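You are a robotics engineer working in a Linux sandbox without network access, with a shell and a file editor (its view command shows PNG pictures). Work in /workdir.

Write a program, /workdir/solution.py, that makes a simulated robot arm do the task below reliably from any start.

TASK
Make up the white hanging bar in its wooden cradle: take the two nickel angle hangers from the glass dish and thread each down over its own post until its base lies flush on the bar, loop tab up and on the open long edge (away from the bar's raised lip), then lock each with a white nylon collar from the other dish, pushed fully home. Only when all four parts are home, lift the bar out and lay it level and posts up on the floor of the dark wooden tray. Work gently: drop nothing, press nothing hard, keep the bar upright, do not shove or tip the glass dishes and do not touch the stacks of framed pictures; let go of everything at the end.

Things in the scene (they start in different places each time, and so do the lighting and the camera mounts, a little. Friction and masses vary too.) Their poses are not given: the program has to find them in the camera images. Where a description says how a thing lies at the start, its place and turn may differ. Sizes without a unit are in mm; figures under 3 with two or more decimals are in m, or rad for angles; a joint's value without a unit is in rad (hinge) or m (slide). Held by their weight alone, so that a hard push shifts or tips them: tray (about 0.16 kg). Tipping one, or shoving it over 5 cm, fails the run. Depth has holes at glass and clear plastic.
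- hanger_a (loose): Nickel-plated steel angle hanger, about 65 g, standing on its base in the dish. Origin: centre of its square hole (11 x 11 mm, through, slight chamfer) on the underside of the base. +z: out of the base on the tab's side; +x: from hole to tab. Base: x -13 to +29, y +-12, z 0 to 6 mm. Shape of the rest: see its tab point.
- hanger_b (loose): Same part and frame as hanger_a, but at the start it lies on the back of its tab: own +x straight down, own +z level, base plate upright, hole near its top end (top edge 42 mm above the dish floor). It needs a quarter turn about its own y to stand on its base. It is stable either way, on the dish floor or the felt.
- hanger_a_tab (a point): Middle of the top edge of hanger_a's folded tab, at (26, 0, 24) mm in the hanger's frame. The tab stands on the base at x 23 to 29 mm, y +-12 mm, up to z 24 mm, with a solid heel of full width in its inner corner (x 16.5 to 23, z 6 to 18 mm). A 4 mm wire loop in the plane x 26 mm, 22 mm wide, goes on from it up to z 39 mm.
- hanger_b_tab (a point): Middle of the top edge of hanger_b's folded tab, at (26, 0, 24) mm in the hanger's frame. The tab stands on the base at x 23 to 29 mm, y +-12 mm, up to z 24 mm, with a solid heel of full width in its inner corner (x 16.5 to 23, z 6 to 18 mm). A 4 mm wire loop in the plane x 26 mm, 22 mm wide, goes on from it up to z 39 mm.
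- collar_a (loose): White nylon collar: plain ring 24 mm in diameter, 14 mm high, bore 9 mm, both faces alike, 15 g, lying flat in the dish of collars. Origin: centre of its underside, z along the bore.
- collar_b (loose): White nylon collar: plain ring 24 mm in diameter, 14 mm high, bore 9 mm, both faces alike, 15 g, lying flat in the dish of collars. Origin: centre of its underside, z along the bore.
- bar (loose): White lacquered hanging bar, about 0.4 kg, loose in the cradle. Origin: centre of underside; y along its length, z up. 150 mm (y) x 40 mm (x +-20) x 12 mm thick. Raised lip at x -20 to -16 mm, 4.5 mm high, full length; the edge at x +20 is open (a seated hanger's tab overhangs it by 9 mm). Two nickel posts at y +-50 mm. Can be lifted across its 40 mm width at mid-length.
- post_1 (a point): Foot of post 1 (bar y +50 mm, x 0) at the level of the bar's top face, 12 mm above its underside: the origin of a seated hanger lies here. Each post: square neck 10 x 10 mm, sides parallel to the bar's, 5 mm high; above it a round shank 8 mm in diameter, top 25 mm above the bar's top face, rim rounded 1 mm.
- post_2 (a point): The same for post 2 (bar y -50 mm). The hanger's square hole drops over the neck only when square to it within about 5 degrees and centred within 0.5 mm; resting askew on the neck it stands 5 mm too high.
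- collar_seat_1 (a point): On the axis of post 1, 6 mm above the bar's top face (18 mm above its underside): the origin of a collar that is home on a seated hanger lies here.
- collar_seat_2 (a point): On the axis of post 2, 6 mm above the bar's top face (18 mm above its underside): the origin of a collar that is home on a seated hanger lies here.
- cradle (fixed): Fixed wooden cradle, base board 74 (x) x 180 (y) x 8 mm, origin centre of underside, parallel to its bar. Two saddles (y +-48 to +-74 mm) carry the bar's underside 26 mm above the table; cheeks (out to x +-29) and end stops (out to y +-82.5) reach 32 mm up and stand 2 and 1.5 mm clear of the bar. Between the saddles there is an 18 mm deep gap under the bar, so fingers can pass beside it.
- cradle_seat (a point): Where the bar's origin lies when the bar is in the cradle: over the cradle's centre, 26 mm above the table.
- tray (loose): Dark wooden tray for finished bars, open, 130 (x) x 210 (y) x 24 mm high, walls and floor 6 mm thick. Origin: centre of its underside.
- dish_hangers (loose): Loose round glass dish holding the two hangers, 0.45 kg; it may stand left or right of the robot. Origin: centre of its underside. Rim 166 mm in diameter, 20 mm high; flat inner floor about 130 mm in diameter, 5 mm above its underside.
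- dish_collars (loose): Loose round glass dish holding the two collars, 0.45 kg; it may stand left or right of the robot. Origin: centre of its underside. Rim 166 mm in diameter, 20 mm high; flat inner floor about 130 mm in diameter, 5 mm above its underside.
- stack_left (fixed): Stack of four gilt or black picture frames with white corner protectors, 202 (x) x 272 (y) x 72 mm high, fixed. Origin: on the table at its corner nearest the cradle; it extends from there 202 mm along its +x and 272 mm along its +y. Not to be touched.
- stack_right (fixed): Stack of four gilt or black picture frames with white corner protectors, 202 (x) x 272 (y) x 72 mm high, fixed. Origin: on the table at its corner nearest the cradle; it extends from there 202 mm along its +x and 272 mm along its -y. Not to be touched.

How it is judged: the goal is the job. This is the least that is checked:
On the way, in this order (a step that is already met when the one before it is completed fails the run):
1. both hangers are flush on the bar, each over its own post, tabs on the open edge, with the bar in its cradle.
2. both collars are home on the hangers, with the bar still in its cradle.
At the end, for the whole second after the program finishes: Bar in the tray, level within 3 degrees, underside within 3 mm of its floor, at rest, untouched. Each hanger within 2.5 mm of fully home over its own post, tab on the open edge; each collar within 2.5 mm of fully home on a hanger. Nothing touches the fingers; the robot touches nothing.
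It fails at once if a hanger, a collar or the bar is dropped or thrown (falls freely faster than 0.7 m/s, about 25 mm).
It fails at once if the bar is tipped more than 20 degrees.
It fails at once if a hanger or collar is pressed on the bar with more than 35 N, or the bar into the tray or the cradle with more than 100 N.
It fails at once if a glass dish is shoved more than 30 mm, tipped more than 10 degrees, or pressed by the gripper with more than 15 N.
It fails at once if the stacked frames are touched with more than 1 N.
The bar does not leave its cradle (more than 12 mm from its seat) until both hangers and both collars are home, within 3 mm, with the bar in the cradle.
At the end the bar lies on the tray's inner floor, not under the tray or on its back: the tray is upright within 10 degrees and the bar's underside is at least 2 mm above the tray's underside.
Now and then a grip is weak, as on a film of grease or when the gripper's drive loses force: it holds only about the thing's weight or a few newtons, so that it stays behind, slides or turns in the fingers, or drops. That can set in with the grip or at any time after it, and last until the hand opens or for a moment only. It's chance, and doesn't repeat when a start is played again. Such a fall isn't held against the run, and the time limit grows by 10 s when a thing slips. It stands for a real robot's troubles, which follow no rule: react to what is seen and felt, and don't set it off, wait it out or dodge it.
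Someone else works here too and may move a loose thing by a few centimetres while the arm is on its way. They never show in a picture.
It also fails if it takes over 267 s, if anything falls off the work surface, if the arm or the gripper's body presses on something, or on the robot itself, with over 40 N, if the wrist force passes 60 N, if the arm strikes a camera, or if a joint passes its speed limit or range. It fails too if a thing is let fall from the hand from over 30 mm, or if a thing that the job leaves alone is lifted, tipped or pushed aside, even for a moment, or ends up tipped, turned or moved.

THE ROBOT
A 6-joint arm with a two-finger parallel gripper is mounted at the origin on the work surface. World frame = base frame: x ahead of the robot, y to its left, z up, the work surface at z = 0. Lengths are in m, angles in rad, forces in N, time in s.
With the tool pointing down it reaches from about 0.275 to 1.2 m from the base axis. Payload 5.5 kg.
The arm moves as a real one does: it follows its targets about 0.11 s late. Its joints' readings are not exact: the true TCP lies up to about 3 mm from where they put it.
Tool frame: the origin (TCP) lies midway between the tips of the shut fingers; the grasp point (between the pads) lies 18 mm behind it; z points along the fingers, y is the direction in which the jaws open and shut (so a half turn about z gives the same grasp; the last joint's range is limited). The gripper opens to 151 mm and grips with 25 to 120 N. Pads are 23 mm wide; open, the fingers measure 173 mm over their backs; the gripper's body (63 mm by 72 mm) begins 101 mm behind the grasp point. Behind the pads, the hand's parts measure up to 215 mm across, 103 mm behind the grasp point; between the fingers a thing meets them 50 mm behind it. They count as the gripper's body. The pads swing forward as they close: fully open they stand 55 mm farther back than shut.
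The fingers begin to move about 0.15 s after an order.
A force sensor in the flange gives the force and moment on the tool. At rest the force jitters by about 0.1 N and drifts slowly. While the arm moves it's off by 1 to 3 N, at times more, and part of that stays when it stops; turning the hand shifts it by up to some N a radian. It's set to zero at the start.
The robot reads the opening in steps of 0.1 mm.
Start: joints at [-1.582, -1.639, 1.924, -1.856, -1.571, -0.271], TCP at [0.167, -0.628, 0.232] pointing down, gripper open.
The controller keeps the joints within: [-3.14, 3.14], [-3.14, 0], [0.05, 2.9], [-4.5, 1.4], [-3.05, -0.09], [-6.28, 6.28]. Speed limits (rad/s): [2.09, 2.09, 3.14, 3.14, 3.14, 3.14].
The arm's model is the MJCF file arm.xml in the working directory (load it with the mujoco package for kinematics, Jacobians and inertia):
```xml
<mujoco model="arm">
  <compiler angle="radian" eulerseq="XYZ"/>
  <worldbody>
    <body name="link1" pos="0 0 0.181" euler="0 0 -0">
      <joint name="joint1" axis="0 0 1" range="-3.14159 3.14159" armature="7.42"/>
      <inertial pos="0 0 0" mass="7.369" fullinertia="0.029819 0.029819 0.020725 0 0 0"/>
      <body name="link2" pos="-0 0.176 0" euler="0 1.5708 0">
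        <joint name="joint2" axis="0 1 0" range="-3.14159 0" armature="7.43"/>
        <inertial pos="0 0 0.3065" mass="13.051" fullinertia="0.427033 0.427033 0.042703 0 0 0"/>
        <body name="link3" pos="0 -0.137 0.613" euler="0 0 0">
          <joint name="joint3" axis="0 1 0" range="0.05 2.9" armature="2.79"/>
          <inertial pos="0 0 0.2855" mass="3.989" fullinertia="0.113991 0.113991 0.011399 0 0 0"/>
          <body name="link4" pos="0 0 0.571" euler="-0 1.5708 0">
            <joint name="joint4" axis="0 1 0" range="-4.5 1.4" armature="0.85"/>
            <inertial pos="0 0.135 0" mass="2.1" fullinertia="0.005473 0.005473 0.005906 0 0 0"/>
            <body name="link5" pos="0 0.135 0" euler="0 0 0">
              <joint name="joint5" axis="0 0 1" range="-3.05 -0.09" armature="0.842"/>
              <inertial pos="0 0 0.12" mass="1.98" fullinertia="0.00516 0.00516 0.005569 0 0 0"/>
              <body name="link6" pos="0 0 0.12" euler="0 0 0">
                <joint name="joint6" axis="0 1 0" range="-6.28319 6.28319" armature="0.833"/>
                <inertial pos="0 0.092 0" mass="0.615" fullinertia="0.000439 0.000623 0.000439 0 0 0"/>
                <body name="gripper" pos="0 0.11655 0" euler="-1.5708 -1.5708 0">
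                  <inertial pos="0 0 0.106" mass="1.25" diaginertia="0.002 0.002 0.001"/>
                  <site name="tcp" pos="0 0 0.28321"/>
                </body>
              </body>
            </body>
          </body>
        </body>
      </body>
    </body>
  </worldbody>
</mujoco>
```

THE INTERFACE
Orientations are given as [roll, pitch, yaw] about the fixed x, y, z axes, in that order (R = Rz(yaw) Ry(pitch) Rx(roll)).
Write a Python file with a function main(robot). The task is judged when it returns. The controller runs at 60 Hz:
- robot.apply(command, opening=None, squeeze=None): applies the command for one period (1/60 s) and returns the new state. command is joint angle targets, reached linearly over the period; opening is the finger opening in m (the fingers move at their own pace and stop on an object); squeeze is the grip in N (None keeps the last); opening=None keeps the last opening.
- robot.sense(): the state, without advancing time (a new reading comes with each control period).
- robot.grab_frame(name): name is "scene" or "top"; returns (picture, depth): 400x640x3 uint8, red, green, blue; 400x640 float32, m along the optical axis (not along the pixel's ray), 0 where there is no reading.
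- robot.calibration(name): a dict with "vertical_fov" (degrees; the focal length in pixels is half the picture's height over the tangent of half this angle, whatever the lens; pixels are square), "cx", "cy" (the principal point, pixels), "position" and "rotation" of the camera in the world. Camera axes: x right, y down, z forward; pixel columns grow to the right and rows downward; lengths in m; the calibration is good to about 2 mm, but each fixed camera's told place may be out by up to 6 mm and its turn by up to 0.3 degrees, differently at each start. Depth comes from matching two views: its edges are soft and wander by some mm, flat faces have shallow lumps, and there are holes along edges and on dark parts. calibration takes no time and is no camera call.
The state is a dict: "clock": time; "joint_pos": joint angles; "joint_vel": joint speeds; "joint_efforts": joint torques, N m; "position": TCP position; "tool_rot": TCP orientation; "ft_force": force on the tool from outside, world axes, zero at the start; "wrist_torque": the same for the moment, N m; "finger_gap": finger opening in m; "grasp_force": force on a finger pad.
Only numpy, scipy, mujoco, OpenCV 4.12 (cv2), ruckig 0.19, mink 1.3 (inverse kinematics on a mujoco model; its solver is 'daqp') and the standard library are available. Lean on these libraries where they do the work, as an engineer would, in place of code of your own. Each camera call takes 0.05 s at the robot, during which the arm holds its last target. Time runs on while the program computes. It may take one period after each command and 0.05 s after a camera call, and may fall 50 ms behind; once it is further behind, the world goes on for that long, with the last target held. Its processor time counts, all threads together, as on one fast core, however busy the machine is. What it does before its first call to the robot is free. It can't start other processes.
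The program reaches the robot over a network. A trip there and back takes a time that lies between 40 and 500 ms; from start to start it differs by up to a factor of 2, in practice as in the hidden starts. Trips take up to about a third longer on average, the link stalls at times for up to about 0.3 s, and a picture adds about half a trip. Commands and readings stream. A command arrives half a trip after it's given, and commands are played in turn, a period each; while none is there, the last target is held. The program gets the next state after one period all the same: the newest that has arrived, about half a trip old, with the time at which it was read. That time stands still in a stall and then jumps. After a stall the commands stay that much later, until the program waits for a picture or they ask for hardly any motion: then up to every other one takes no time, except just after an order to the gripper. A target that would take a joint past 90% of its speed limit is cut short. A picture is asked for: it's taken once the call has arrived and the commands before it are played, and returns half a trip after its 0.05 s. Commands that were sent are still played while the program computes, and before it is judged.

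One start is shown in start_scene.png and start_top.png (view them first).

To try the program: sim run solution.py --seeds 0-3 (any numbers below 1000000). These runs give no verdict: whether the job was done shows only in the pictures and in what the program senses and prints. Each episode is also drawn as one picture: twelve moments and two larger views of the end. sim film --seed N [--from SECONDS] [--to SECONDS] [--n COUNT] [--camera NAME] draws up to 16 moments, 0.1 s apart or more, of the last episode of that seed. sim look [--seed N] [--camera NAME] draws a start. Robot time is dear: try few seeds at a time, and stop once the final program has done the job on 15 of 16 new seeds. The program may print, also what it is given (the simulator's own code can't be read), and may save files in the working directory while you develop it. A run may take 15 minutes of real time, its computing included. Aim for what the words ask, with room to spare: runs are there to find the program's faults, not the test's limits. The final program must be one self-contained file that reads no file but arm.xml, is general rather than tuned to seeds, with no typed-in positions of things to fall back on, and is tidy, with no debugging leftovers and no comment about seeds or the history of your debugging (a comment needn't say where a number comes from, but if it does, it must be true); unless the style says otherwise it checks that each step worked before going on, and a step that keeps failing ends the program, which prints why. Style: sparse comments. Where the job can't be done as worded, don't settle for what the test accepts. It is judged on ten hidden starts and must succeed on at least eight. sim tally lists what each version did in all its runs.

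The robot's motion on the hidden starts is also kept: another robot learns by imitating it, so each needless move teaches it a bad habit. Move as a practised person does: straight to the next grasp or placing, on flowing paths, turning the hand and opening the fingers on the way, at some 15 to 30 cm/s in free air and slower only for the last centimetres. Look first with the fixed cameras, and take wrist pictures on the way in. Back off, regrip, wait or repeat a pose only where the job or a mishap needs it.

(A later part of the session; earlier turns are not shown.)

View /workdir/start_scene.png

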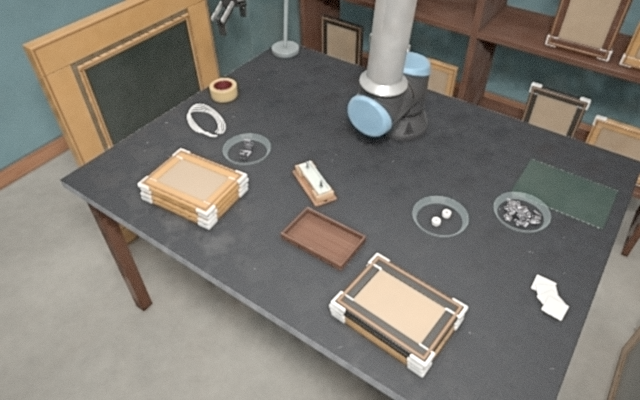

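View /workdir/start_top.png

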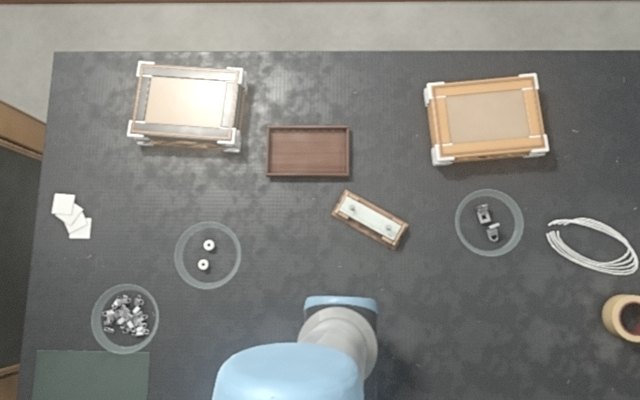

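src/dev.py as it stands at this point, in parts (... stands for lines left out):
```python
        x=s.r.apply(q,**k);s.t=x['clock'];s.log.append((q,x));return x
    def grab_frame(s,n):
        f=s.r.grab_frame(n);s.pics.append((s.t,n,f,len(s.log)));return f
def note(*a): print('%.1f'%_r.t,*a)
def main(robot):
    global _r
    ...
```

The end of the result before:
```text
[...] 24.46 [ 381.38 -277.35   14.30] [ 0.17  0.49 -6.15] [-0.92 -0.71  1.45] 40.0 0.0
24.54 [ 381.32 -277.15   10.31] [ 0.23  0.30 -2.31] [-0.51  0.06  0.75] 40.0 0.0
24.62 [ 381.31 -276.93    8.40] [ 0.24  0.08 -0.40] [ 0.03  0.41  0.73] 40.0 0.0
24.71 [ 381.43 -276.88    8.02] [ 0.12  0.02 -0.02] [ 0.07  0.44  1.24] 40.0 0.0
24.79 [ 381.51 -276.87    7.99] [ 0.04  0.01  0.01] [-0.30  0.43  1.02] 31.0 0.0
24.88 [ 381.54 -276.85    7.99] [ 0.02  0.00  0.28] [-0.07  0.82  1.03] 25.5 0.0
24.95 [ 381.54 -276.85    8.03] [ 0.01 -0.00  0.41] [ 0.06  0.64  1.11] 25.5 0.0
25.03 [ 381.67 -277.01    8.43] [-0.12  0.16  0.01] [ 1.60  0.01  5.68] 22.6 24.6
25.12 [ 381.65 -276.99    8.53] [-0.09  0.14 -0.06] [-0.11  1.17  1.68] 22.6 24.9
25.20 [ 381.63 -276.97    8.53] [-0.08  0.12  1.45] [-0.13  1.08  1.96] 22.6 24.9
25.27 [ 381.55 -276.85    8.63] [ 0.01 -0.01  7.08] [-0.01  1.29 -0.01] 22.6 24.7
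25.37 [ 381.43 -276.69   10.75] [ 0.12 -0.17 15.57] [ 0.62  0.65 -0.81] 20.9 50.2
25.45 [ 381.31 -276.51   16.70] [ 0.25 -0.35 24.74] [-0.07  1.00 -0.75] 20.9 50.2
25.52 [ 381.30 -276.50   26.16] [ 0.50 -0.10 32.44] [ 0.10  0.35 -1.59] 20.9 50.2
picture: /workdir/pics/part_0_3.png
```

```bash
cd /workdir; python tr.py 3 25.5 28 4; echo; python tr.py 2 26.2 29.2 5
```

```text
25.51 [ 381.30 -276.49   23.72] [ 0.28 -0.33 27.98] [ 0.00  0.00  0.00] 20.9 50.2
25.57 [ 381.33 -276.54   33.00] [  1.05   0.54  32.26] [ 0.90  0.94  0.46] 20.9 50.2
25.64 [ 381.55 -276.58   47.31] [  3.73   3.64  29.79] [ 0.89  0.71  1.16] 20.9 50.2
25.71 [ 382.40 -276.05   60.69] [  8.35   8.99  25.28] [-0.46 -0.66  1.91] 20.9 50.2
25.77 [ 384.50 -274.14   71.54] [ 14.16  15.98  20.20] [-0.34 -0.31  2.58] 20.9 50.2
25.84 [ 389.73 -268.79   82.76] [ 18.86  22.45  11.67] [-0.15 -1.41  2.58] 20.9 50.2
25.90 [ 395.87 -262.05   88.89] [ 23.35  29.28   6.11] [-0.46 -1.86  3.51] 20.9 50.2
25.98 [ 406.06 -250.14   93.34] [ 23.46  31.53   1.66] [-0.21 -0.83  1.30] 20.9 50.2
26.04 [ 416.21 -237.27   94.68] [ 23.15  33.26   0.32] [ 0.65 -0.17  1.27] 20.9 50.2
26.10 [ 425.15 -225.09   94.98] [ 23.56  36.09   0.02] [ 0.80  2.69  0.55] 20.9 50.2
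26.17 [ 435.08 -210.62   95.02] [22.47 37.06 -0.02] [ 1.71  1.29  2.26] 20.9 50.2
26.24 [ 445.77 -193.87   95.00] [20.11 36.11 -0.00] [-0.49  1.88  1.91] 20.9 50.2
26.31 [ 454.77 -178.56   94.99] [ 18.89  36.99   0.01] [ 2.15  1.20  1.15] 20.9 50.2
26.37 [ 462.23 -164.84   94.99] [ 18.67  39.81   0.01] [ 0.87  0.35  0.63] 20.9 50.6
26.43 [ 470.26 -148.82   94.98] [ 17.31  40.66   0.02] [ 0.93  2.04  1.74] 23.3 13.3
26.51 [ 478.64 -130.36   94.99] [ 15.02  39.40   0.01] [-1.04  1.56  1.34] 23.7 6.1
26.57 [ 484.66 -115.70   94.98] [ 14.49  42.23   0.02] [-1.86  1.67  2.78] 20.4 55.2
26.64 [491.77 -96.49  94.98] [ 12.27  40.79   0.02] [-0.56  1.58  1.25] 20.4 55.2
26.71 [497.45 -79.10  94.98] [ 10.77  41.09   0.02] [-0.79  2.19  2.47] 20.4 55.2
26.77 [502.53 -61.43  94.99] [  8.87  39.18   0.01] [ 0.32  2.01  0.79] 20.4 55.2
26.84 [506.89 -43.88  94.98] [ 6.60 33.66 -0.27] [-1.19  2.29  1.98] 20.4 55.2
26.91 [510.30 -27.80  94.96] [ 4.41 25.58 -2.27] [-1.04  3.55  1.43] 20.4 55.2
26.98 [512.73 -14.77  94.71] [ 2.53 16.48 -6.78] [-1.88  2.78  1.56] 20.4 55.2
27.04 [514.33  -5.55  93.02] [  1.06   8.17 -11.43] [-1.36  2.83  2.84] 20.4 55.2
27.10 [515.13  -0.73  89.79] [  0.26   3.36 -14.36] [-1.15  3.32  1.96] 20.4 55.2
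27.18 [ 515.44    1.91   83.53] [ -0.05   0.73 -12.38] [-1.95  1.65  1.62] 20.4 55.2
27.23 [ 515.38    2.50   78.20] [ 0.01  0.13 -8.62] [-2.15  2.31  1.32] 20.4 55.2
27.30 [ 515.19    2.71   73.21] [ 0.20 -0.07 -3.77] [-2.72  2.00  0.22] 20.4 55.2
27.38 [ 515.07    2.75   70.28] [ 0.33 -0.12 -0.84] [-2.83  1.68  1.42] 20.4 55.3
27.44 [ 515.06    2.73   69.44] [ 0.34 -0.10 -0.00] [-3.36  1.69  1.22] 20.4 55.3
27.50 [ 515.11    2.70   69.29] [ 0.29 -0.07  0.14] [-3.49  2.04  1.34] 20.4 55.3
27.57 [ 515.18    2.68   69.29] [ 0.22 -0.05  0.15] [-3.56  1.83  1.44] 20.4 55.3
27.63 [ 515.20    2.68   69.30] [ 0.20 -0.04  0.14] [-3.42  1.75  1.38] 20.4 55.3
27.70 [ 515.20    2.68   69.30] [ 0.19 -0.04  0.13] [-3.43  1.77  1.45] 20.4 55.3
27.76 [ 515.21    2.67   69.30] [ 0.19 -0.04  0.13] [-3.33  1.62  1.34] 20.4 55.3
27.83 [ 515.20    2.68   69.30] [ 0.19 -0.04  0.13] [-3.46  1.69  1.27] 20.4 55.3
27.91 [ 515.20    2.68   69.30] [ 0.19 -0.04  0.13] [-3.53  1.62  1.66] 20.4 55.3
27.97 [ 515.20    2.68   69.30] [ 0.19 -0.04  0.13] [-3.13  1.64  1.58] 20.4 55.3

26.21 [ 382.21  260.76    8.00] [ 0.01 -0.02  0.17] [ 0.00  0.00  0.00] 25.6 0.0
26.28 [ 382.22  260.74    7.99] [ 0.01 -0.01  0.44] [ 0.30  0.17 -0.24] 25.5 0.0
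26.37 [ 382.22  260.74    8.00] [ 0.00 -0.00  0.43] [ 0.16 -0.12 -0.45] 25.5 0.0
26.37 [ 382.22  260.74    8.00] [ 0.00 -0.00  0.43] [ 0.16 -0.12 -0.45] 25.5 0.0
26.53 [ 382.41  260.78    8.52] [-0.19 -0.04 -0.09] [ 0.11 -0.18  0.61] 22.6 25.0
26.62 [ 382.37  260.77    8.53] [-0.14 -0.03 -0.09] [ 0.09 -0.56  0.18] 22.6 24.9
26.70 [ 382.34  260.76    8.51] [-0.11 -0.02  0.90] [ 0.01 -0.48 -1.41] 22.9 21.2
26.78 [ 382.20  260.73    8.42] [ 0.02  0.00  5.76] [-0.22 -0.77 -1.04] 23.7 6.0
26.87 [ 382.19  260.73    8.41] [  0.03   0.01  15.39] [-0.10 -0.66 -1.10] 23.7 5.4
26.96 [ 382.09  260.70    8.71] [  0.14   0.03  29.44] [-0.54 -0.44 -1.92] 23.7 5.4
27.03 [ 381.96  260.66   10.70] [  0.32   0.00  44.46] [-0.41 -0.30 -2.21] 23.7 5.1
27.12 [ 381.80  260.62   17.55] [ 1.53 -1.14 53.95] [-0.25  0.69 -4.01] 20.3 55.4
27.20 [ 381.80  260.62   27.43] [ 4.72 -4.84 56.61] [ 0.61 -0.07 -4.02] 20.3 55.4
27.29 [ 382.02  260.63   43.98] [  9.92 -11.30  47.76] [-0.58  0.36 -2.99] 20.3 55.4
27.37 [ 382.59  260.30   59.02] [ 16.62 -20.01  35.69] [-1.60  2.20 -1.31] 20.3 55.4
27.45 [ 384.51  258.43   74.29] [ 22.44 -28.30  20.71] [-1.43  0.74 -1.11] 20.3 55.4
27.54 [ 388.90  253.47   86.51] [ 25.58 -33.80   8.49] [-1.05  0.90 -0.35] 20.3 55.4
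27.62 [ 394.97  246.13   92.61] [ 26.76 -37.14   2.39] [-0.33  0.48 -0.50] 20.3 55.4
27.70 [ 401.48  237.77   94.60] [ 27.24 -39.68   0.40] [-1.04  0.16 -0.78] 20.3 55.4
27.78 [ 408.92  227.62   94.99] [ 26.50 -40.67   0.01] [-0.43 -0.71 -0.95] 20.3 55.4
27.87 [ 416.25  217.11   94.97] [ 25.59 -41.51   0.03] [-1.71 -0.07 -1.48] 20.3 55.5
27.95 [ 423.41  206.36   94.94] [ 24.56 -42.33   0.06] [-0.49  0.41 -1.42] 20.3 55.5
28.03 [ 430.32  195.39   94.94] [ 23.48 -43.12   0.06] [-0.77 -0.97 -1.85] 20.3 55.5
28.12 [ 436.97  184.20   94.96] [ 22.37 -43.89   0.04] [-1.91 -0.62 -1.01] 20.3 55.5
28.20 [ 443.32  172.80   94.98] [ 21.23 -44.63   0.02] [-1.83 -0.94 -0.79] 20.3 55.5
28.29 [ 449.96  160.01   94.95] [ 19.15 -43.29   0.05] [-1.56 -1.03 -1.41] 20.3 55.5
28.36 [ 454.57  150.56   94.95] [ 17.79 -42.53  -0.24] [-2.17 -1.12 -0.07] 20.3 55.5
28.46 [ 461.12  136.16   94.95] [ 13.12 -33.40  -3.20] [-1.28 -0.39 -1.21] 20.3 55.5
28.53 [ 465.64  125.42   94.95] [  9.27 -24.60 -10.11] [-1.79  0.34 -1.35] 20.3 55.5
28.62 [ 470.18  113.92   94.89] [  4.78 -13.25 -18.03] [-2.11 -1.20 -1.11] 20.3 55.6
28.70 [ 472.84  107.05   93.88] [  2.12  -6.38 -22.74] [-1.73 -1.61 -0.20] 20.3 55.6
28.79 [ 474.67  102.31   89.18] [  0.29  -1.64 -19.69] [-1.98 -0.77  0.62] 20.3 55.6
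28.88 [ 475.04  100.92   81.98] [ -0.08  -0.25 -12.55] [-2.58  0.20 -1.10] 20.3 55.6
28.95 [ 474.88  100.70   75.46] [ 0.09 -0.03 -6.03] [-3.29 -0.65 -1.77] 20.3 55.6
29.03 [ 474.66  100.69   70.97] [ 0.31 -0.03 -1.54] [-3.49 -0.72 -2.48] 20.3 55.6
29.12 [ 475.06  100.64   69.82] [-0.09  0.02 -0.38] [-4.25 -0.79  5.86] 20.3 56.3
```

```bash
cd /workdir; python - <<'E'
def sub(s,a,b):
    assert a in s,a
    return s.replace(a,b)
def cut(s,a,b,new):
    i=s.index(a);j=s.index(b,i) if b else len(s);return s[:i]+new+s[j:]
s=open('src/p1.py').read()
s=sub(s,'calibration["cy"]])','calibration["cy"]]) - 0.5')
s=cut(s,"    def __init__(self, turn=","        paint = np",'''    def __init__(self, roll=None, **paints):
        """With a roll about its own z, the shape lies tipped over so that its own z is along x."""
        self.turn = np.eye(3) if roll is None else rot("zy", [roll, np.pi / 2])
        blocks = np.concatenate(list(paints.values())) @ self.turn.T
        low, high = blocks.min((0, 1)), blocks.max((0, 1))
        self.origin = -np.array([0, (low[1] + high[1]) / 2, low[2]])
        self.middle = (low + high) / 2 + self.origin
        self.width = round(high[1] - low[1], 3)
        blocks += self.origin
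''')
s=sub(s,"        self.middle = (self.points.min(0) + self.points.max(0)) / 2\n","")
s=sub(s,"Six-sided blocks, grouped by paint; the origin lies on the surface the shape rests on.","Six-sided blocks, grouped by paint, resting on z = 0 and gripped across y.")
s=cut(s,"HANGER_ON_BACK = ","BAR = Shape",'''HANGER_ON_BACK = Shape(0.0, **hanger_blocks())
COLLAR_BLOCKS = ring(4.5, 12.2, 0, 14, np.linspace(0, 2 * np.pi, 13))
COLLAR = Shape(nylon=COLLAR_BLOCKS)
RESTS = {HANGER: [HANGER, HANGER_ON_BACK] + [Shape(s * np.pi / 2, **hanger_blocks()) for s in (1, -1)],
         COLLAR: [COLLAR, Shape(0.0, nylon=COLLAR_BLOCKS)]}
''')
s=sub(s,"PART_WIDTH = 24 * MM\n","CRADLE_SIZE, TRAY_SIZE, BAR_SIZE = (0.074, 0.18), (0.13, 0.21), (0.04, 0.15)\n")
s=sub(s,"BAR_THICK, BAR_WIDTH = 12 * MM, 40 * MM","BAR_THICK = 12 * MM").replace("(BAR_WIDTH, 0.15)","BAR_SIZE")
s=sub(s,"    def shifted(self",'''    def outside(self, points, size):
        """How far points lie outside a rectangle centred on this thing."""
        return (abs((points - self.position) @ rot_z(self.yaw))[..., :2] - np.divide(size, 2)).max(-1)

    def shifted(self''')
s=sub(s,"\n\n\n@dataclass","\nTRAY = Shape(board=[box(-65, 65, -105, 105, 0, 24)])\n\n\n@dataclass")
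s=cut(s,"def find_tray",None,'''def find_tray(views, cradle, yaws):
    """The tray is the reddish-brown rectangle; what is hidden counts neither for nor against it."""
    evidence, seen = 0, 0
    for view in views:
        red, green, blue = np.moveaxis(view.colour, 2, 0)
        brown = (red - green > 0.08 * red + 1) & (red - green > 0.9 * (green - blue))
        evidence += view.plan((2.0 * brown - 1) * view.clear, 12 * MM)
        seen += view.plan(view.clear, 12 * MM)
    evidence /= np.maximum(seen, 1)
    evidence[cradle.outside(PLAN, CRADLE_SIZE) < 6 * MM] = -1
    score, centre, yaw = find_rectangle(evidence, np.add(TRAY_SIZE, 8 * MM), 12 * MM, yaws)
    if score < 0.3:
        raise Failure("the tray is not to be seen")
    note("tray", centre / MM, np.array([yaw, score]))
    return Thing(TRAY, centre, yaw)


def new_spots(before, now, skip):
    """Places, the plainest first, where something small and bright has turned up."""
    old, new = (soften(v.tone, 2.0) - soften(v.tone, 8.0) for v in (before, now))
    gain = now.plan(np.minimum(new - old, new) * ~grow(~(before.clear & now.clear), 6), 10 * MM)
    gain[skip | (now.plan(cv2.medianBlur(heights(now).astype(np.float32), 5), 0) < -0.03)] = 0
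    spots = []
    while gain.max() > 10 and len(spots) < 3:
        spots.append(PLAN.reshape(-1, 3)[gain.argmax()])
        gain[distance(PLAN, spots[-1]) < 40 * MM] = 0
    return spots
''')
s=cut(s,"def find_parts","def heights",'''def find_parts(view, wanted, centre, radius):
    """Pairs of part and score; wanted lists, for each part, the shapes it may rest as."""
    found = []
    for shapes in wanted:
        parts = [part for part, _ in found]
        guesses = [view.search(shape, centre, radius, parts) for shape in shapes]
        least = max(0.5, max(match for match, _ in guesses) - 0.15)
        fits = [view.fit([guess], parts) for match, guess in guesses if match > least]
        if fits:
            (part,), score = max(fits, key=lambda item: item[1])
            found.append((part, score))
    return found


''')
open('src/p1.py','w').write(s)

s=open('src/p2.py').read()
s=cut(s,"    @staticmethod\n    def miss_terms","\n\n# ---------------------------------------------------------------- the arm",'''    @staticmethod
    def offset_terms(pose):
        """The fingers' unseen offset has a part that turns with the arm and a part that does not."""
        return np.c_[1.3 * rot_z(np.arctan2(pose[1], pose[0]))[:2, :2], 0.6 * np.eye(2)]

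    def miss_terms(self, pick, place):
        """The jaws centre a part across them, so only the pick's offset along the pads is carried."""
        carried = np.outer(heading(place[3]), heading(pick[3])) @ self.offset_terms(pick)
        return np.c_[self.offset_terms(place) - carried, 0.5 * np.eye(2)]

    def felt(self, pick, place, miss):
        trust = np.diag([1 / 0.7, 1 / 0.4]) @ rot_z(-place[3])[:2, :2]
        self.seatings = np.vstack([self.seatings, trust @ np.c_[self.miss_terms(pick, place), miss]])

    def expected_miss(self, pick, place):
        offsets = np.linalg.lstsq(self.seatings[:, :-1], self.seatings[:, -1], rcond=None)[0]
        return self.miss_terms(pick, place) @ offsets
''')
s=sub(s,"self.seatings = []","self.seatings = np.eye(6, 7)  # least-squares rows; the first ones pull the offsets to zero")
s=sub(s,"        self.held_width = 0.0\n\n","        self.held_width, self.squeeze, self.firm_at = 0.0, 0.0, 0.0\n        self.slipped = False\n\n")
s=cut(s,"    @property\n    def lost_grip","    def step",'''    @property
    def holding(self):
        return self.held_width > 0 and self.gap > self.held_width - 9 * MM

''')
s=sub(s,'''        self.forces.append(self.state["ft_force"])
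''','''        self.forces.append(self.state["ft_force"])
        if self.held_width:
            if self.state["grasp_force"] > 0.9 * self.squeeze:
                self.firm_at = 0.0
            due = self.squeeze if self.state["clock"] > self.firm_at else LEAST_SQUEEZE
            if not self.slipped and self.state["grasp_force"] < 0.75 * due: note("WEAK", self.state["grasp_force"])
            self.slipped |= self.state["grasp_force"] < 0.75 * due or not self.holding
''')
s=s.replace("< 0.2 * MM, 1.5, 6)","< 0.3 * MM, 1.0, 5)")
s=cut(s,"    def set_opening","    def travel",'''    def set_opening(self, opening):
        self.orders = deque([{"opening": opening, "squeeze": LEAST_SQUEEZE}])
        self.held_width, self.slipped = 0.0, False

    def grip(self, width, squeeze):
        """Close gently. The pads swing forward as they bite, so the hand gives way upwards."""
        self.set_opening(width + 1.5 * MM)
        self.follow([self.pose] * max(1, round((self.gap - width) / FINGER_SPEED / DT)))
        for bite in np.arange(-1, 4, 0.4) * MM:
            self.set_opening(width - bite)
            self.step(self.pose + UP * (bite > 0.5 * MM) * width / 450)
        self.set_opening(0.0)
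        self.wait_for(lambda: self.state["grasp_force"] > 0.85 * LEAST_SQUEEZE, 0.7, 2)
        if not -5 * MM < self.gap - width < 1.5 * MM:
            raise Mishap(f"the fingers closed to {self.gap / MM:.0f} mm instead of {width / MM:.0f} mm")
        self.orders.extend([{}] * 8 + [{"squeeze": squeeze}])  # firm up as it lifts off
        self.held_width, self.squeeze, self.firm_at = width, squeeze, self.state["clock"] + 0.9

    def release(self, opening):
        self.set_opening(opening)
        if not self.wait_for(lambda: self.gap > opening - 10 * MM, 2.0):
            raise Failure("the fingers do not open")

    def follow(self, poses, despite_slip=False):
        for index, pose in enumerate(poses):
            self.step(pose)
            if self.slipped and not (despite_slip and self.holding):
                for place in index + np.cumsum(np.linspace(1, 0, 12)):
                    self.step(np.array([np.interp(place, np.arange(len(poses)), p) for p in poses.T]))
                raise Mishap("it slipped in the fingers")

    def move_z(self, z, speed=0.15):
        rise = z - self.pose[2]
        self.follow(self.pose + np.outer(progress(abs(rise) / speed), UP * rise), despite_slip=True)

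''')
s=sub(s,"LEAST_SQUEEZE = 25","LEAST_SQUEEZE = 25\nFINGER_SPEED = 0.15")
s=sub(s,"overlap=0.55):","overlap=0.55, despite_slip=False):")
s=sub(s,"for at, leg in legs))","for at, leg in legs), despite_slip)")
s=sub(s,'''        if self.lost_grip:
            raise Mishap("it slipped out of the fingers")
        return max''','        return max')
s=cut(s,"    def thread(",None,'''    def thread(self, home, entry, ledge, neck_reach=2 * MM):
        """Lower the held part over its post; True once it is pressed home near the pose home.

        The post's top is met entry above home and its neck, if any, ledge above. Where the part
        lands on one of them it is circled outwards under light pressure until it drops.
        False means that it is on the post but not known to be home.
        """
        self.tare()
        centre, swing, angle, stuck_at = home[:2].copy(), np.zeros(2), 0.0, None
        for _ in range(round(35 / DT)):
            force, height = self.force, self.position[2] - home[2]
            on_post = height < entry - 3 * MM
            if self.slipped or height < -2.5 * MM:
                break
            if height < 2 * MM and force[2] > 7:
                self.step(at_height(self.pose, self.position[2]))
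                return True
            if stuck_at is None and force[2] > 2.5 and height > 2 * MM:
                stuck_at = height
                note("  stuck", round(height / MM, 1))
            elif stuck_at is not None and height < max(stuck_at - 1.2 * MM, 2 * MM):
                centre, swing, angle, stuck_at = centre + swing, np.zeros(2), 0.0, None

            if stuck_at is None:
                running = on_post and force[2] < 1.8 and self.pose[2] > home[2] + ledge + 1.8 * MM
                z = self.sink(4 * MM, 0.025) if running else min(self.sink(1.1 * MM), self.pose[2])
            else:
                z = self.sink(0.4 * MM if force[2] > 1.5 else 0.6 * MM)
                pitch, speed, reach = ((0.7 * MM, 3 * MM, neck_reach) if on_post else
                                       (2.2 * MM, 6 * MM, 8 * MM) if ledge else (1.1 * MM, 5 * MM, 4.5 * MM))
                if force[2] > 2.2 and distance(self.pose, self.position) < 1.6 * MM:
                    angle += speed * DT / (pitch / (2 * np.pi) * np.hypot(angle, 2))
                    swing = pitch * angle / (2 * np.pi) * heading(angle)
                if np.linalg.norm(swing) > reach:
                    break
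            push = np.linalg.norm(force[:2])
            if push > 2:
                centre += force[:2] / push * min(push - 2, 8) * 0.25 * MM * DT
            stride = np.clip(centre + swing - self.pose[:2], -0.01 * DT, 0.01 * DT)
            self.step(np.r_[self.pose[:2] + stride, z, self.pose[3:]])
        self.step(at_height(self.pose, self.position[2]))
        if not on_post:
            raise Mishap("it slipped in the fingers" if self.slipped else "it does not go over the post")
        return False
''')
open('src/p2.py','w').write(s)
E
cat > src/p3.py <<'E'


# ---------------------------------------------------------------- the job

SPREAD = 16 * MM  # how much wider than a thing the fingers open
PART_SQUEEZE, BAR_SQUEEZE = 50, 70
TIP_GAP = 3 * MM
GRIP_POINT = {HANGER: np.array([16 * MM, 0, TIP_GAP]), COLLAR: np.array([0, 0, TIP_GAP])}
CARRY_HEIGHT = {HANGER: 88 * MM, COLLAR: 88 * MM, BAR: 44 * MM}
HOVER_HEIGHT = 62 * MM
MOST_YAW = 4.6
TRIES = 5


class Job:
    def __init__(self, robot, kinematics):
        self.robot, self.kinematics = robot, kinematics
        self.arm = Arm(robot, kinematics)
        self.cameras = {name: Camera(robot.calibration(name)) for name in ("scene", "top")}
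        self.hand_eye = HandEye(self.cameras["top"])
        self.dish, self.parts, self.last_seen, self.mounted = {}, {}, {}, []
        self.scene, self.top = self.picture("scene"), self.picture("top")
        self.first_top = self.top
        for view in (self.top, self.scene):
            view.camera.level(view.depth)
        cloud = self.top.camera.cloud(self.top.depth * self.top.clear, 4)
        self.tall = cKDTree(cloud[(abs(cloud[:, 2] - 0.075) < 0.02) & (np.hypot(*cloud.T[:2]) > 0.25)])
        self.bar, self.cradle = self.locate_cradle()
        self.tray = find_tray([self.top], self.cradle, np.radians(np.arange(-90, 90, 15)))
        self.locate_parts()

    # ---- looking

    def picture(self, name):
        balls = self.kinematics.balls(self.arm.joints, self.arm.gap)
        return View(self.cameras[name], *self.robot.grab_frame(name), balls)

    def look_from_top(self):
        self.top = self.picture("top")
        if abs(self.arm.pose[4]) < 0.01:
            self.hand_eye.sight(self.top, *self.kinematics.wrist(self.arm.joints))

    def look(self):
        self.scene = self.picture("scene")
        self.look_from_top()

    def locate_cradle(self):
        """Find the bar in its cradle, and shift the scene camera to agree with the top one there."""
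        bar, score = guess_bar(self.top, CRADLE_SEAT)
        if score < 0.35:
            raise Failure("the bar is not to be seen")
        pair, _ = self.top.fit([bar, Thing(CRADLE, bar.position * [1, 1, 0], bar.yaw)])
        turned = [replace(thing, yaw=thing.yaw + np.pi) for thing in pair]
        if lip_shadow(self.top, turned[0]) > max(lip_shadow(self.top, pair[0]), 0) + 1.5:
            pair, _ = self.top.fit(turned)
        for _ in range(2):
            (seen, _), _ = self.scene.fit(pair, rounds=8)
            self.scene.camera.position += pair[0].position - seen.position
        return pair

    def locate_parts(self):
        dishes = find_dishes(self.top)
        for kind, wanted in ((COLLAR, [[COLLAR]] * 2), (HANGER, [[HANGER], [HANGER_ON_BACK]])):
            found = [find_parts(self.top, wanted, dish, DISH_FLAT - 8 * MM) for dish in dishes]
            best = max(range(len(found)), key=lambda i: sum(score for _, score in found[i]), default=None)
            if best is None or len(found[best]) < 2:
                raise Failure("the hangers and collars are not all to be seen")
            self.dish[kind] = dishes.pop(best)
            self.remember(kind, [part for part, _ in found[best]])

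    def remember(self, kind, parts):
        self.parts[kind] = parts
        self.last_seen[kind] = (self.top, self.scene), list(parts)

    def likeness(self, kind, part):
        """Correlation of a part's looks now and when it was located; None if it is hidden."""
        views, parts = self.last_seen[kind]
        scores, weights = [], []
        for before, now in zip(views, (self.top, self.scene)):
            window, used = now.region([part])
            used &= before.clear[window]
            for other in parts:
                if other not in self.parts[kind]:
                    used &= ~grow(now.camera.draw([other], window).any((2, 3)), 1)
            if used.sum() > 45:
                a, b = (soften(v.tone[window]) - soften(v.tone[window], 2.5) for v in (before, now))
                scores.append(np.corrcoef(a[used], b[used])[0, 1])
                weights.append(np.sum(a[used] ** 2))
        return np.average(scores, weights=weights) if scores else None

    def undisturbed(self, kind, part):
        scores = {other: self.likeness(kind, other) for other in self.parts[kind]}
        if any(v is None or v < 0.75 for v in scores.values()): note("likeness", scores[part], list(scores.values()))
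        return scores[part] is not None and all(score is None or score > 0.5 for score in scores.values())

    def assembly(self, bar):
        return [bar] + [Thing(kind, bar.point(seat), bar.yaw) for kind, seat in self.mounted]

    def track_bar(self):
        """The bar has play in its cradle, and threading a part may have shifted it."""
        fits = [self.bar] + [view.fit(self.assembly(self.bar), [self.cradle], rounds=3)[0][0]
                             for view in (self.top, self.scene) if view.share_seen(self.bar) > 0.8]
        self.bar = Thing(BAR, np.mean([f.position for f in fits], 0), np.mean([f.yaw for f in fits]))

    def track_tray(self):
        yaws = self.tray.yaw + np.radians(np.arange(-20, 21, 5))
        self.tray = find_tray([self.top, self.scene], self.cradle, yaws)

    def uncover(self, centres, radius):
        """Swing the arm just far enough for the top camera to see patches of the table, and look."""
        arm, camera = self.arm, self.cameras["top"]
        circle = radius * np.c_[heading(np.arange(12) * np.pi / 6), np.zeros(12)]
        rays = np.vstack([c + share * circle for c in centres for share in (0.4, 1)]) - camera.position
        rays /= np.linalg.norm(rays, axis=1, keepdims=True)
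        start = at_height(arm.pose, max(arm.pose[2], TRAVEL_HEIGHT + 15 * MM))
        for swing in sorted(np.arange(-30, 31) * 0.06, key=abs):
            goal = np.r_[rot_z(swing) @ start[:3], start[3] + swing, 0]
            route = self.kinematics.route(start, goal, arm.joints)
            if route is not None and goal[0] > 0.05:
                balls = self.kinematics.balls(route[-1], arm.gap)
                misses = np.linalg.norm(np.cross(rays[:, None], balls[:, :3] - camera.position), axis=2)
                if np.all(misses > balls[:, 3]):
                    arm.travel(goal, goal[2], overlap=0.35)
                    self.look()
                    return True
        return False

    def floor_at(self, point):
        if any(distance(point, dish) < DISH_RIM for dish in self.dish.values()):
            return DISH_FLOOR
        for thing, size, floor in ((self.bar, BAR_SIZE, CRADLE_SEAT + BAR_THICK),
                                   (self.cradle, CRADLE_SIZE, 8 * MM), (self.tray, TRAY_SIZE, TRAY_FLOOR)):
            if thing.outside(point, size) < 0:
                return floor
        return 0.0

    def find_loose(self, kind, count):
        """Up to count parts, resting any way up, in their dish or wherever else they have turned up."""
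        dish = self.dish[kind]
        found = find_parts(self.top, [RESTS[kind]] * count, dish, DISH_FLAT - 3 * MM)
        skip = distance(PLAN, dish) < DISH_FLAT - 10 * MM
        others = self.assembly(self.bar)[1:] + self.parts[HANGER if kind is COLLAR else COLLAR]
        for other in others:
            skip |= distance(PLAN, other.middle) < 32 * MM
        for spot in new_spots(self.first_top, self.top, skip):
            found += find_parts(self.top, [RESTS[kind]], spot + [0, 0, self.floor_at(spot)], 20 * MM)
        note("loose", *[(RESTS[kind].index(p.shape), (p.position / MM).round().tolist(), round(float(p.yaw), 2), round(float(s), 2)) for p, s in found])
        parts = []
        for part, score in sorted(found, key=lambda item: -item[1]):
            if score > 0.7 and all(distance(part.middle, p.middle) > 20 * MM for p in parts + others):
                parts.append(part)
        return parts[:count]

    def relocate(self, kind):
        """Find the parts of one kind again after they were disturbed."""
        count = 2 - sum(k is kind for k, _ in self.mounted)
        places = [self.arm.pose[:3] * [1, 1, 0]] + [part.position for part in self.parts[kind]]
        parts = []
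        for radius in (0.09, 0.16, 0.25):
            if len(parts) < count and self.uncover(places, radius):
                dishes = find_dishes(self.top)
                for key, known in self.dish.items():
                    self.dish[key] = next((d for d in dishes if distance(d, known) < DISH_RIM), known)
                self.track_tray()
                parts = self.find_loose(kind, count)
                places.append(self.dish[kind])
        if not parts:
            raise Failure("a part is lost")
        self.remember(kind, parts)

    # ---- choosing grasps and places

    def finger_room(self, kind, part, pose):
        """Least clearance of the open fingers from the other parts, the dish's wall and the cradle."""
        half = (part.shape.width + SPREAD) / 2
        outline = [[x, side * (half + y), -z] for x in (-PAD_HALF, 0, PAD_HALF)
                   for y in (0, FINGER_THICK) for z in (0, 15 * MM, 30 * MM) for side in (1, -1)]
        points = pose[:3] + outline @ tool_turn(pose).T
        room = [cdist(points, other.point(other.shape.points)).min()
                for other in self.parts[kind] if other is not part]
        wall = np.linspace([DISH_FLAT, DISH_FLOOR], [DISH_RIM, DISH_HEIGHT], 8)
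        room.append(cdist(np.c_[distance(points, self.dish[kind]), points[:, 2]], wall).min())
        if part.position[2] < CRADLE_SEAT:
            room.append(self.cradle.outside(points, CRADLE_SIZE).min())
        return min(room + [abs(self.tray.outside(points, TRAY_SIZE) + 3 * MM).min() - 3 * MM])

    def yaw_choices(self, yaw, period):
        """The yaws equal to yaw modulo period that suit the last joint, the nearest first."""
        nearest = self.arm.pose[3] + wrap(yaw - self.arm.pose[3], period)
        choices = [y for y in nearest + period * np.arange(-2, 3) if abs(y) < MOST_YAW]
        return sorted(choices, key=lambda y: abs(y - self.arm.pose[3]))

    def upright_grasp(self, kind, part):
        point = part.point(GRIP_POINT[kind])
        if kind is HANGER:
            return np.r_[point, self.yaw_choices(part.yaw, np.pi)[0], 0]

        def cost(pose):
            turning = abs(pose[3] - self.arm.pose[3]) + 2 * abs(wrap(pose[3] - self.bar.yaw, np.pi))
            return turning + 2 * max(0, 7 - self.finger_room(kind, part, pose) / MM)

        yaws = [self.yaw_choices(self.bar.yaw + turn, np.pi)[0] for turn in np.radians(np.arange(0, 180, 10))]
        return min((np.r_[point, yaw, 0] for yaw in yaws), key=cost)

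    def leaning_grasp(self, kind, part):
        """A leaning grasp, and the pose that leans the other way to stand the part up."""
        alone = all(p is part or distance(p.middle, self.dish[kind]) > DISH_RIM for p in self.parts[kind])
        in_dish = distance(part.middle, self.dish[kind]) < DISH_RIM
        spot = self.dish[kind] if alone and in_dish else self.free_spot(part.middle, part)
        options = []
        for lean in np.radians(np.arange(0, 71, 10)):
            inset = PAD_HALF * np.cos(lean) + 2 * MM
            height = PAD_HALF * np.sin(lean) + TIP_GAP
            for yaw in self.yaw_choices(part.yaw, np.pi)[:2]:
                sign = round(np.cos(yaw - part.yaw))
                grasp = np.r_[part.point([inset, 0, height]), yaw, sign * lean]
                for turn in np.radians(np.arange(-180, 181, 20)):
                    stand = np.r_[spot + [0, 0, inset], yaw + turn, sign * (lean - np.pi / 2)]
                    cost = (3 * abs(lean - 0.55) + 0.4 * abs(yaw - self.arm.pose[3]) + 0.6 * abs(turn)
                            + 0.4 * abs(wrap(part.yaw + turn - self.bar.yaw)))
                    options.append((cost, grasp, stand))
        for _, grasp, stand in sorted(options, key=lambda option: option[0]):
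            if abs(stand[3]) < MOST_YAW and self.has_room(grasp, stand):
                return grasp, stand
        raise Failure("there is no room to turn a part upright")

    def has_room(self, grasp, stand):
        if min(np.hypot(*(pose[:3] - 0.4 * tool_turn(pose)[:, 2])[:2]) for pose in (grasp, stand)) < 0.33:
            return False
        start, route = at_height(self.arm.pose, TRAVEL_HEIGHT), [self.arm.joints]
        for pose in (grasp, stand):
            start, route = pose, self.kinematics.route(start, pose, route[-1])
            if route is None:
                return False
        balls = np.vstack([self.kinematics.balls(joints, 50 * MM) for joints in route])
        headroom = self.tall.query(balls[:, :3], distance_upper_bound=0.12)[0] - balls[:, 3]
        return headroom.min() > 15 * MM and abs(route[:, 4] + np.pi / 2).max() < 1.0

    def free_spot(self, near, moving=None):
        """The bare piece of table between the dishes that is nearest to a point."""
        spots = PLAN[::2, ::2].reshape(-1, 3)
        sides = [dish[1] for dish in self.dish.values()]
        spots = spots[(abs(np.hypot(*spots.T[:2]) - 0.55) < 0.19) & (spots[:, 0] > 0.25)
                      & (spots[:, 1] > min(sides) - 0.08) & (spots[:, 1] < max(sides) + 0.08)]
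        room = [self.cradle.outside(spots, CRADLE_SIZE), self.tray.outside(spots, TRAY_SIZE) - 30 * MM,
                self.tall.query(spots + [0, 0, 0.072])[0] - 40 * MM]
        room += [distance(spots, dish) - DISH_RIM for dish in self.dish.values()]
        room += [distance(spots, p.middle) - 25 * MM for parts in self.parts.values() for p in parts if p is not moving]
        return spots[np.argmin(distance(spots, near) + 20 * np.maximum(0, 45 * MM - np.min(room, 0)))]

    def for_arm(self, pose):
        return np.r_[self.hand_eye.to_arm(pose[:3]), pose[3:]]

    # ---- the parts

    def pick(self, kind):
        """Take hold of the next part, upright in an upright hand; gives the part's yaw."""
        arm = self.arm
        for _ in range(TRIES):
            part = min(self.parts[kind], key=lambda p: (p.shape is not kind, distance(p.position, arm.pose)))
            upright = part.shape is kind
            grasp, stand = (self.upright_grasp(kind, part), None) if upright else self.leaning_grasp(kind, part)
            extra = 15 * MM * abs(grasp[4]) + max(0, part.position[2] - DISH_FLOOR)
            arm.set_opening(part.shape.width + SPREAD)
            arm.travel(at_height(self.for_arm(grasp), HOVER_HEIGHT + extra), TRAVEL_HEIGHT + extra)
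            self.look()
            if self.undisturbed(kind, part):
                break
            self.relocate(kind)
        else:
            raise Failure("the parts do not stay where they were seen")
        if self.mounted:
            self.track_bar()
        if len(self.mounted) == 3:
            self.track_tray()
        self.parts[kind].remove(part)
        arm.travel(self.for_arm(grasp), arm.pose[2], speed=0.2, overlap=0.8)
        arm.grip(part.shape.width, PART_SQUEEZE)
        return part.yaw if upright else self.stand_up(kind, part, grasp, self.for_arm(stand))

    def stand_up(self, kind, part, grasp, stand):
        """Turn the held part upright, set it down and take it again from above."""
        arm = self.arm
        turn = tool_turn(stand) @ tool_turn(grasp).T
        own_x = turn @ rot_z(part.yaw) @ part.shape.turn[:, 0]
        origin = stand[:3] + turn @ (part.point(part.shape.origin) - grasp[:3])
        part = Thing(kind, origin, np.arctan2(own_x[1], own_x[0]))
        arm.travel(stand + UP * 5.5 * MM, stand[2] + 25 * MM if distance(stand, grasp) < DISH_FLAT else TRAVEL_HEIGHT)
        if not arm.touch_down(stand[2] - 4 * MM, 2.0, 0.5 * MM) or arm.slipped:
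            raise Mishap("it turned in the fingers")
        note("stood at", np.array([(arm.pose[2] - stand[2]) / MM]), grasp[3:], stand[3:])
        arm.release(arm.held_width + SPREAD)
        yaw = self.yaw_choices(part.yaw, np.pi)[0] if kind is HANGER else stand[3]
        regrasp = np.r_[part.point(GRIP_POINT[kind]), yaw, 0]
        if abs(yaw - stand[3]) < 0.1:
            arm.travel(regrasp, stand[2] + 3 * MM, overlap=0.9)
        else:
            arm.travel(regrasp, HOVER_HEIGHT, overlap=0.2)
        arm.grip(kind.width, PART_SQUEEZE)
        return part.yaw

    def mount(self, kind, side):
        arm = self.arm
        part_yaw = self.pick(kind)
        pick = arm.pose
        if kind is HANGER:
            base, ledge = 0.0, NECK_HEIGHT
            yaw = self.yaw_choices(pick[3] + self.bar.yaw - part_yaw, 2 * np.pi)[0]
        else:
            base, ledge = HANGER_THICK, 0.0
            yaw = self.yaw_choices(self.bar.yaw, np.pi)[0]
        seat, entry = np.array([0, side * POST_Y, BAR_THICK + base]), POST_HEIGHT - base
        seen = np.r_[self.bar.point(seat + GRIP_POINT[kind]), yaw, 0]
        miss = np.r_[self.hand_eye.expected_miss(pick, seen), 0, 0, 0]
        arm.travel(self.for_arm(seen) + miss + UP * (entry + 3.5 * MM), CARRY_HEIGHT[kind])
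        if not self.mounted:
            arm.follow(np.tile(arm.pose, (8, 1)))
            self.look_from_top()
        home = self.for_arm(seen)
        note("thread", round(arm.state["grasp_force"], 1))
        if arm.thread(home + miss, entry, ledge):
            note("seated: miss", (arm.position - home[:3]) @ rot_z(self.bar.yaw) / MM, "aim", (miss[:3] @ rot_z(self.bar.yaw) / MM)[:2], record=(kind is HANGER, pick, home, arm.position, arm.pose, self.hand_eye.error))
            self.hand_eye.felt(pick, home, arm.pose[:2] - home[:2])
        else:
            self.reseat(kind, home[2], ledge)
        arm.release(kind.width + SPREAD)
        self.mounted.append((kind, seat))

    def reseat(self, kind, home, ledge):
        """Take a fresh grip on a part that is on its post, and work it down."""
        arm = self.arm
        for _ in range(TRIES):
            note("reseat")
            if arm.holding and arm.pose[2] > home + ledge + 1 * MM:
                arm.touch_down(home + ledge + 1 * MM, 3.0, 1.1 * MM)
            arm.release(kind.width + SPREAD)
            arm.move_z(home + ledge)
            lowest = arm.pose - UP * ledge
            arm.grip(kind.width, PART_SQUEEZE)
            if arm.thread(lowest, POST_HEIGHT, ledge, neck_reach=1.5 * MM):
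                return
            if ledge and not arm.slipped and arm.position[2] > home + ledge - 1.5 * MM:
                return  # it had already dropped over the neck
        raise Failure("a part on its post cannot be pushed home")

    def put_down(self, kind):
        """After a mishap, set down whatever is still held and find the parts afresh."""
        arm = self.arm
        with suppress(Mishap):
            if arm.holding:
                floor = self.floor_at(arm.pose[:3])
                if arm.pose[2] > 50 * MM or floor > DISH_FLOOR or abs(distance(arm.pose, self.dish[kind]) - 0.08) < 0.03:
                    goal = np.r_[self.free_spot(arm.pose) + [0, 0, 28 * MM], arm.pose[3:]]
                    if self.kinematics.route(arm.pose, goal, arm.joints) is not None:
                        floor = 0.0
                        arm.travel(goal, TRAVEL_HEIGHT, speed=0.2, overlap=0.35, despite_slip=True)
                lowest = floor + TIP_GAP + PAD_HALF * abs(np.sin(arm.pose[4]))
                arm.touch_down(lowest, 2.5, 0.6 * MM if floor else 1.5 * MM)
        arm.release(max(arm.held_width, arm.gap, kind.width) + SPREAD)
        self.relocate(kind)

    # ---- the bar

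    def lay_bar(self):
        arm = self.arm
        if self.bar_in_tray():
            return
        grasp = self.for_arm(np.r_[self.bar.position, self.yaw_choices(self.bar.yaw + np.pi / 2, np.pi)[0], 0])
        arm.set_opening(BAR.width + SPREAD)
        if self.bar_in_cradle():
            arm.travel(grasp, overlap=0.4)
        else:
            arm.travel(grasp + UP * 25 * MM, overlap=0.4)
            arm.touch_down(grasp[2] + 1 * MM, 3.0, 0.8 * MM)
            arm.move_z(arm.pose[2] + (arm.pose[2] > grasp[2] + 1.5 * MM) * 3 * MM)
        floor = TRAY_FLOOR + arm.pose[2] - grasp[2]
        height = max(CARRY_HEIGHT[BAR], grasp[2] + 15 * MM) + floor - TRAY_FLOOR
        arm.grip(BAR.width, BAR_SQUEEZE)
        for attempt in range(TRIES):
            yaw = self.yaw_choices(self.tray.yaw + np.pi / 2, np.pi)[0]
            place = at_height(self.for_arm(np.r_[self.tray.position, yaw, 0]), height)
            if attempt and distance(place, arm.pose) < 11 * MM and abs(yaw - arm.pose[3]) < 0.15:
                break
            arm.travel(place, height, speed=0.22, overlap=0.2, despite_slip=True)
            self.scene, self.top = self.picture("scene"), self.picture("top")
            for view in (self.scene, self.top):
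                view.hide(self.assembly(Thing(BAR, arm.pose[:3], self.bar.yaw + yaw - grasp[3])))
            self.track_tray()
        else:
            raise Failure("the tray does not stay where it was seen")
        unsure = arm.slipped or not self.bar_in_cradle()
        arm.move_z(floor + (20 if unsure else 4) * MM, 0.08)
        if not arm.touch_down(floor - 5 * MM, 7.0, 1.3 * MM):
            raise Mishap("the tray's floor was not felt")
        note("bar down", (arm.pose[2] - floor) / MM)
        if unsure or arm.slipped or abs(arm.pose[2] - floor) > 3 * MM:
            raise Mishap("it may not lie flat")
        arm.release(BAR.width + SPREAD)
        arm.move_z(TRAVEL_HEIGHT, 0.2)

    def bar_in_cradle(self):
        return np.linalg.norm(self.bar.position - self.cradle.point([0, 0, CRADLE_SEAT])) < 5 * MM

    def bar_in_tray(self):
        inside = self.tray.outside(self.bar.point(BAR.points), TRAY_SIZE).max() < -3 * MM
        return inside and self.bar.position[2] < TRAY_FLOOR + 4 * MM

    def refind_bar(self):
        """After a mishap, let go of the bar and see where it lies."""
        arm = self.arm
        arm.release(BAR.width + SPREAD)
        if not self.uncover([arm.pose[:3] * [1, 1, 0], self.bar.position], 0.12):
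            raise Failure("the arm cannot get out of the camera's way")
        self.track_tray()
        bar, score = max((guess_bar(self.top, floor) for floor in (3 * MM, CRADLE_SEAT)), key=lambda item: item[1])
        if score < 0.25:
            raise Failure("the bar is lost")
        camera = self.top.camera
        middle = [[x * MM, y * MM, BAR_THICK] for x in range(-8, 9, 2) for y in range(-24, 25, 2)]
        cols, rows = camera.project(bar.point(middle)).round().astype(int).T
        top = max(np.median(heights(self.top)[rows, cols]), BAR_THICK)
        position = camera.on_plane(camera.project(bar.point([0, 0, BAR_THICK])), top) - [0, 0, BAR_THICK]
        yaw = self.bar.yaw + wrap(bar.yaw - self.bar.yaw, np.pi)
        self.bar = self.top.fit(self.assembly(Thing(BAR, position, yaw)), [self.cradle], rounds=8)[0][0]
        note("bar at", self.bar.position / MM, self.bar.yaw, score, self.bar_in_cradle(), self.bar_in_tray())

    # ---- the whole

    @staticmethod
    def persist(name, step, recover):
        for _ in range(TRIES):
            try:
                return step()
            except Mishap as mishap:
                note("mishap")
                print(f"{name}: {mishap}")
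                recover()
        raise Failure(f"{name} went wrong {TRIES} times")

    def run(self):
        far = -np.sign((self.dish[HANGER] - self.bar.position) @ rot_z(self.bar.yaw)[:, 1])
        for name, kind, side in (("first hanger", HANGER, far), ("second hanger", HANGER, -far),
                                 ("first collar", COLLAR, -far), ("second collar", COLLAR, far)):
            self.persist(name, partial(self.mount, kind, side), partial(self.put_down, kind))
        self.persist("bar", self.lay_bar, self.refind_bar)


def main(robot):
    kinematics = Kinematics()
    try:
        Job(robot, kinematics).run()
    except Failure as failure:
        print(f"Stopped: {failure}")
    else:
        print("The bar is made up and lies in the tray.")
E
python - <<'E'
s=open('src/p1.py').read()
s=s.replace("from dataclasses import dataclass, replace\n","from contextlib import suppress\nfrom dataclasses import dataclass, replace\nfrom functools import partial\n")
s=s.replace("    def share_seen(",'''    def hide(self, things):
        window, used = self.region(things, 5)
        self.clear[window] &= ~used

    def share_seen(''')
open('src/p1.py','w').write(s)
s=open('src/dev.py').read()
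s=s.replace("def note(*a): print('%.1f'%_r.t,*a)","_rec=[]\ndef note(*a,record=None):\n    print('%.1f'%_r.t,*a)\n    if record: _rec.append(record);_pk.dump(_rec,open('data/rec_SEED.pkl','wb'))")
open('src/dev.py','w').write(s)
E
sed -i 's/s\/run_SEED\/run_\$s/s\/_SEED\/_$s/' go.sh; ./go.sh 0 2 3 4
```

```text
seed 0: ran (58.18 s, 1.15 s of it while the program computed)
  peaks (forces smoothed over 0.04 s; joint_speed as a share of its limit): {'wrist_N': 16.83, 'joint_speed': 0.63}
  printed:
    0.0 tray [680.  -4.   0.] [-0.26  1.13]
    9.1 thread 51.0
    11.7   stuck 5.6
    13.4 seated: miss [ 0.59 -0.6   0.64] aim [0. 0.]
    21.7 stood at [2.33] [-1.19 -0.52] [-1.19  1.05]
    26.4 thread 50.6
    27.7   stuck 25.5
    31.6   stuck 5.5
    33.5 seated: miss [ 3.96 -0.27  0.58] aim [ 0.71 -0.29]
    39.6 thread 50.6
    40.5   stuck 19.5
    42.5 seated: miss [ 1.26 -1.01  0.8 ] aim [ 0.81 -0.31]
    44.8 tray [676.  -4.   0.] [-0.17  1.17]
    48.7 thread 52.8
    51.4 seated: miss [ 0.92 -1.19  1.59] aim [ 0.66 -0.64]
    54.7 mishap
    bar: the fingers closed to 69 mm instead of 150 mm
    Stopped: the fingers do not open
seed 0 drawn, picture: /workdir/pics/film_27_0.png
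1 run
seed 2: ran (82.71 s, 3.2 s of it while the program computed)
  peaks (forces smoothed over 0.04 s; joint_speed as a share of its limit): {'wrist_N': 16.02, 'joint_speed': 0.64}; upsets: ['tray was moved 19 mm at 3.8 s']
  printed:
    0.0 tray [604.   8.   0.] [0.   1.16]
    7.7 WEAK 25.772015936672688
    7.8 mishap
    first hanger: it slipped in the fingers
    15.2 tray [620.   0.   0.] [-0.09  1.12]
    15.2 loose (1, [372.0, 269.0, 5.0], 1.77, 0.88) (3, [382.0, 271.0, 5.0], 3.52, 0.84) (0, [365.0, 145.0, 0.0], 5.25, 0.9) (3, [637.0, -101.0, 6.0], 1.53, 0.51) (0, [571.0, -86.0, 6.0], 0.0, 0.51)
    22.2 thread 51.5
    24.6   stuck 5.7
    26.1 seated: miss [ 0.31 -0.59  0.78] aim [0. 0.]
    35.1 stood at [1.24] [-1.38 -0.52] [-1.38  1.05]
    37.6 WEAK 8.261690586805344
    37.6 mishap
    second hanger: it slipped in the fingers
    46.0 tray [620.   0.   0.] [-0.09  1.11]
    46.0 loose (0, [387.0, 243.0, 5.0], 1.78, 0.85) (3, [637.0, -101.0, 6.0], 1.53, 0.51) (0, [571.0, -86.0, 6.0], 0.01, 0.54) (3, [374.0, 182.0, 5.0], 1.29, 0.64)
    52.4 thread 51.0
    53.2   stuck 25.4
    56.0   stuck 5.3
    57.2 seated: miss [ 2.32 -1.62  0.67] aim [ 0.72 -0.37]
    64.2 thread 50.6
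    66.6 seated: miss [ 0.88 -1.07  0.84] aim [ 0.54 -0.96]
    69.5 tray [620.   0.   0.] [-0.09  1.11]
    73.5 thread 50.8
    75.9 seated: miss [ 1.15 -1.18  0.88] aim [ 0.84 -1.03]
    79.2 mishap
    bar: the fingers closed to 80 mm instead of 150 mm
    Stopped: the fingers do not open
seed 2 drawn, picture: /workdir/pics/film_28_2.png
1 run
seed 3: ran (53.33 s, 1.14 s of it while the program computed)
  peaks (forces smoothed over 0.04 s; joint_speed as a share of its limit): {'wrist_N': 17.82, 'joint_speed': 0.64}; upsets: ['tray was moved 25 mm at 6.0 s']
  printed:
    0.0 tray [700. -28.   0.] [-0.26  1.13]
    7.5 thread 51.0
    8.2   stuck 25.5
    11.2   stuck 5.4
    12.7 seated: miss [ 2.27 -1.65  0.72] aim [0. 0.]
    21.3 stood at [2.12] [-1.64  0.52] [-2.34 -1.05]
    25.7 thread 50.8
    28.1   stuck 5.5
    29.3 seated: miss [-0.6  -1.61  0.69] aim [-0.57 -1.62]
    35.4 thread 50.6
    38.1 seated: miss [-0.44 -1.71  0.82] aim [-0.62 -1.62]
    40.5 tray [684.  -4.   0.] [-0.17  1.11]
    44.3 thread 50.6
    46.6 seated: miss [-0.17 -1.57  0.84] aim [-0.45 -1.51]
    49.9 mishap
    bar: the fingers closed to 68 mm instead of 150 mm
    Stopped: the fingers do not open
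seed 3 drawn, picture: /workdir/pics/film_29_3.png
1 run
seed 4: ran (61.71 s, 1.14 s of it while the program computed)
  peaks (forces smoothed over 0.04 s; joint_speed as a share of its limit): {'wrist_N': 17.06, 'joint_speed': 0.63}
  printed:
    0.0 tray [612.  24.   0.] [0.   1.11]
    9.6 thread 50.6
    12.2   stuck 5.4
    13.3 seated: miss [ 0.34 -0.02  0.64] aim [0. 0.]
    21.9 stood at [1.32] [-1.08 -0.52] [-1.08  1.05]
    26.3 thread 51.2
    27.2   stuck 25.5
    34.1   stuck 4.9
    35.2 seated: miss [ 4.36 -1.    0.53] aim [-0.12  0.09]
    42.4 thread 50.6
    45.2 seated: miss [ 1.59 -0.51  0.61] aim [ 1.18 -0.47]
    48.0 tray [612.  24.   0.] [0.09 1.18]
    52.2 thread 50.6
    55.0 seated: miss [ 1.2  -0.82  0.58] aim [ 0.92 -0.65]
    58.3 mishap
    bar: the fingers closed to 93 mm instead of 150 mm
    Stopped: the fingers do not open
seed 4 drawn, picture: /workdir/pics/film_30_4.png
1 run
```

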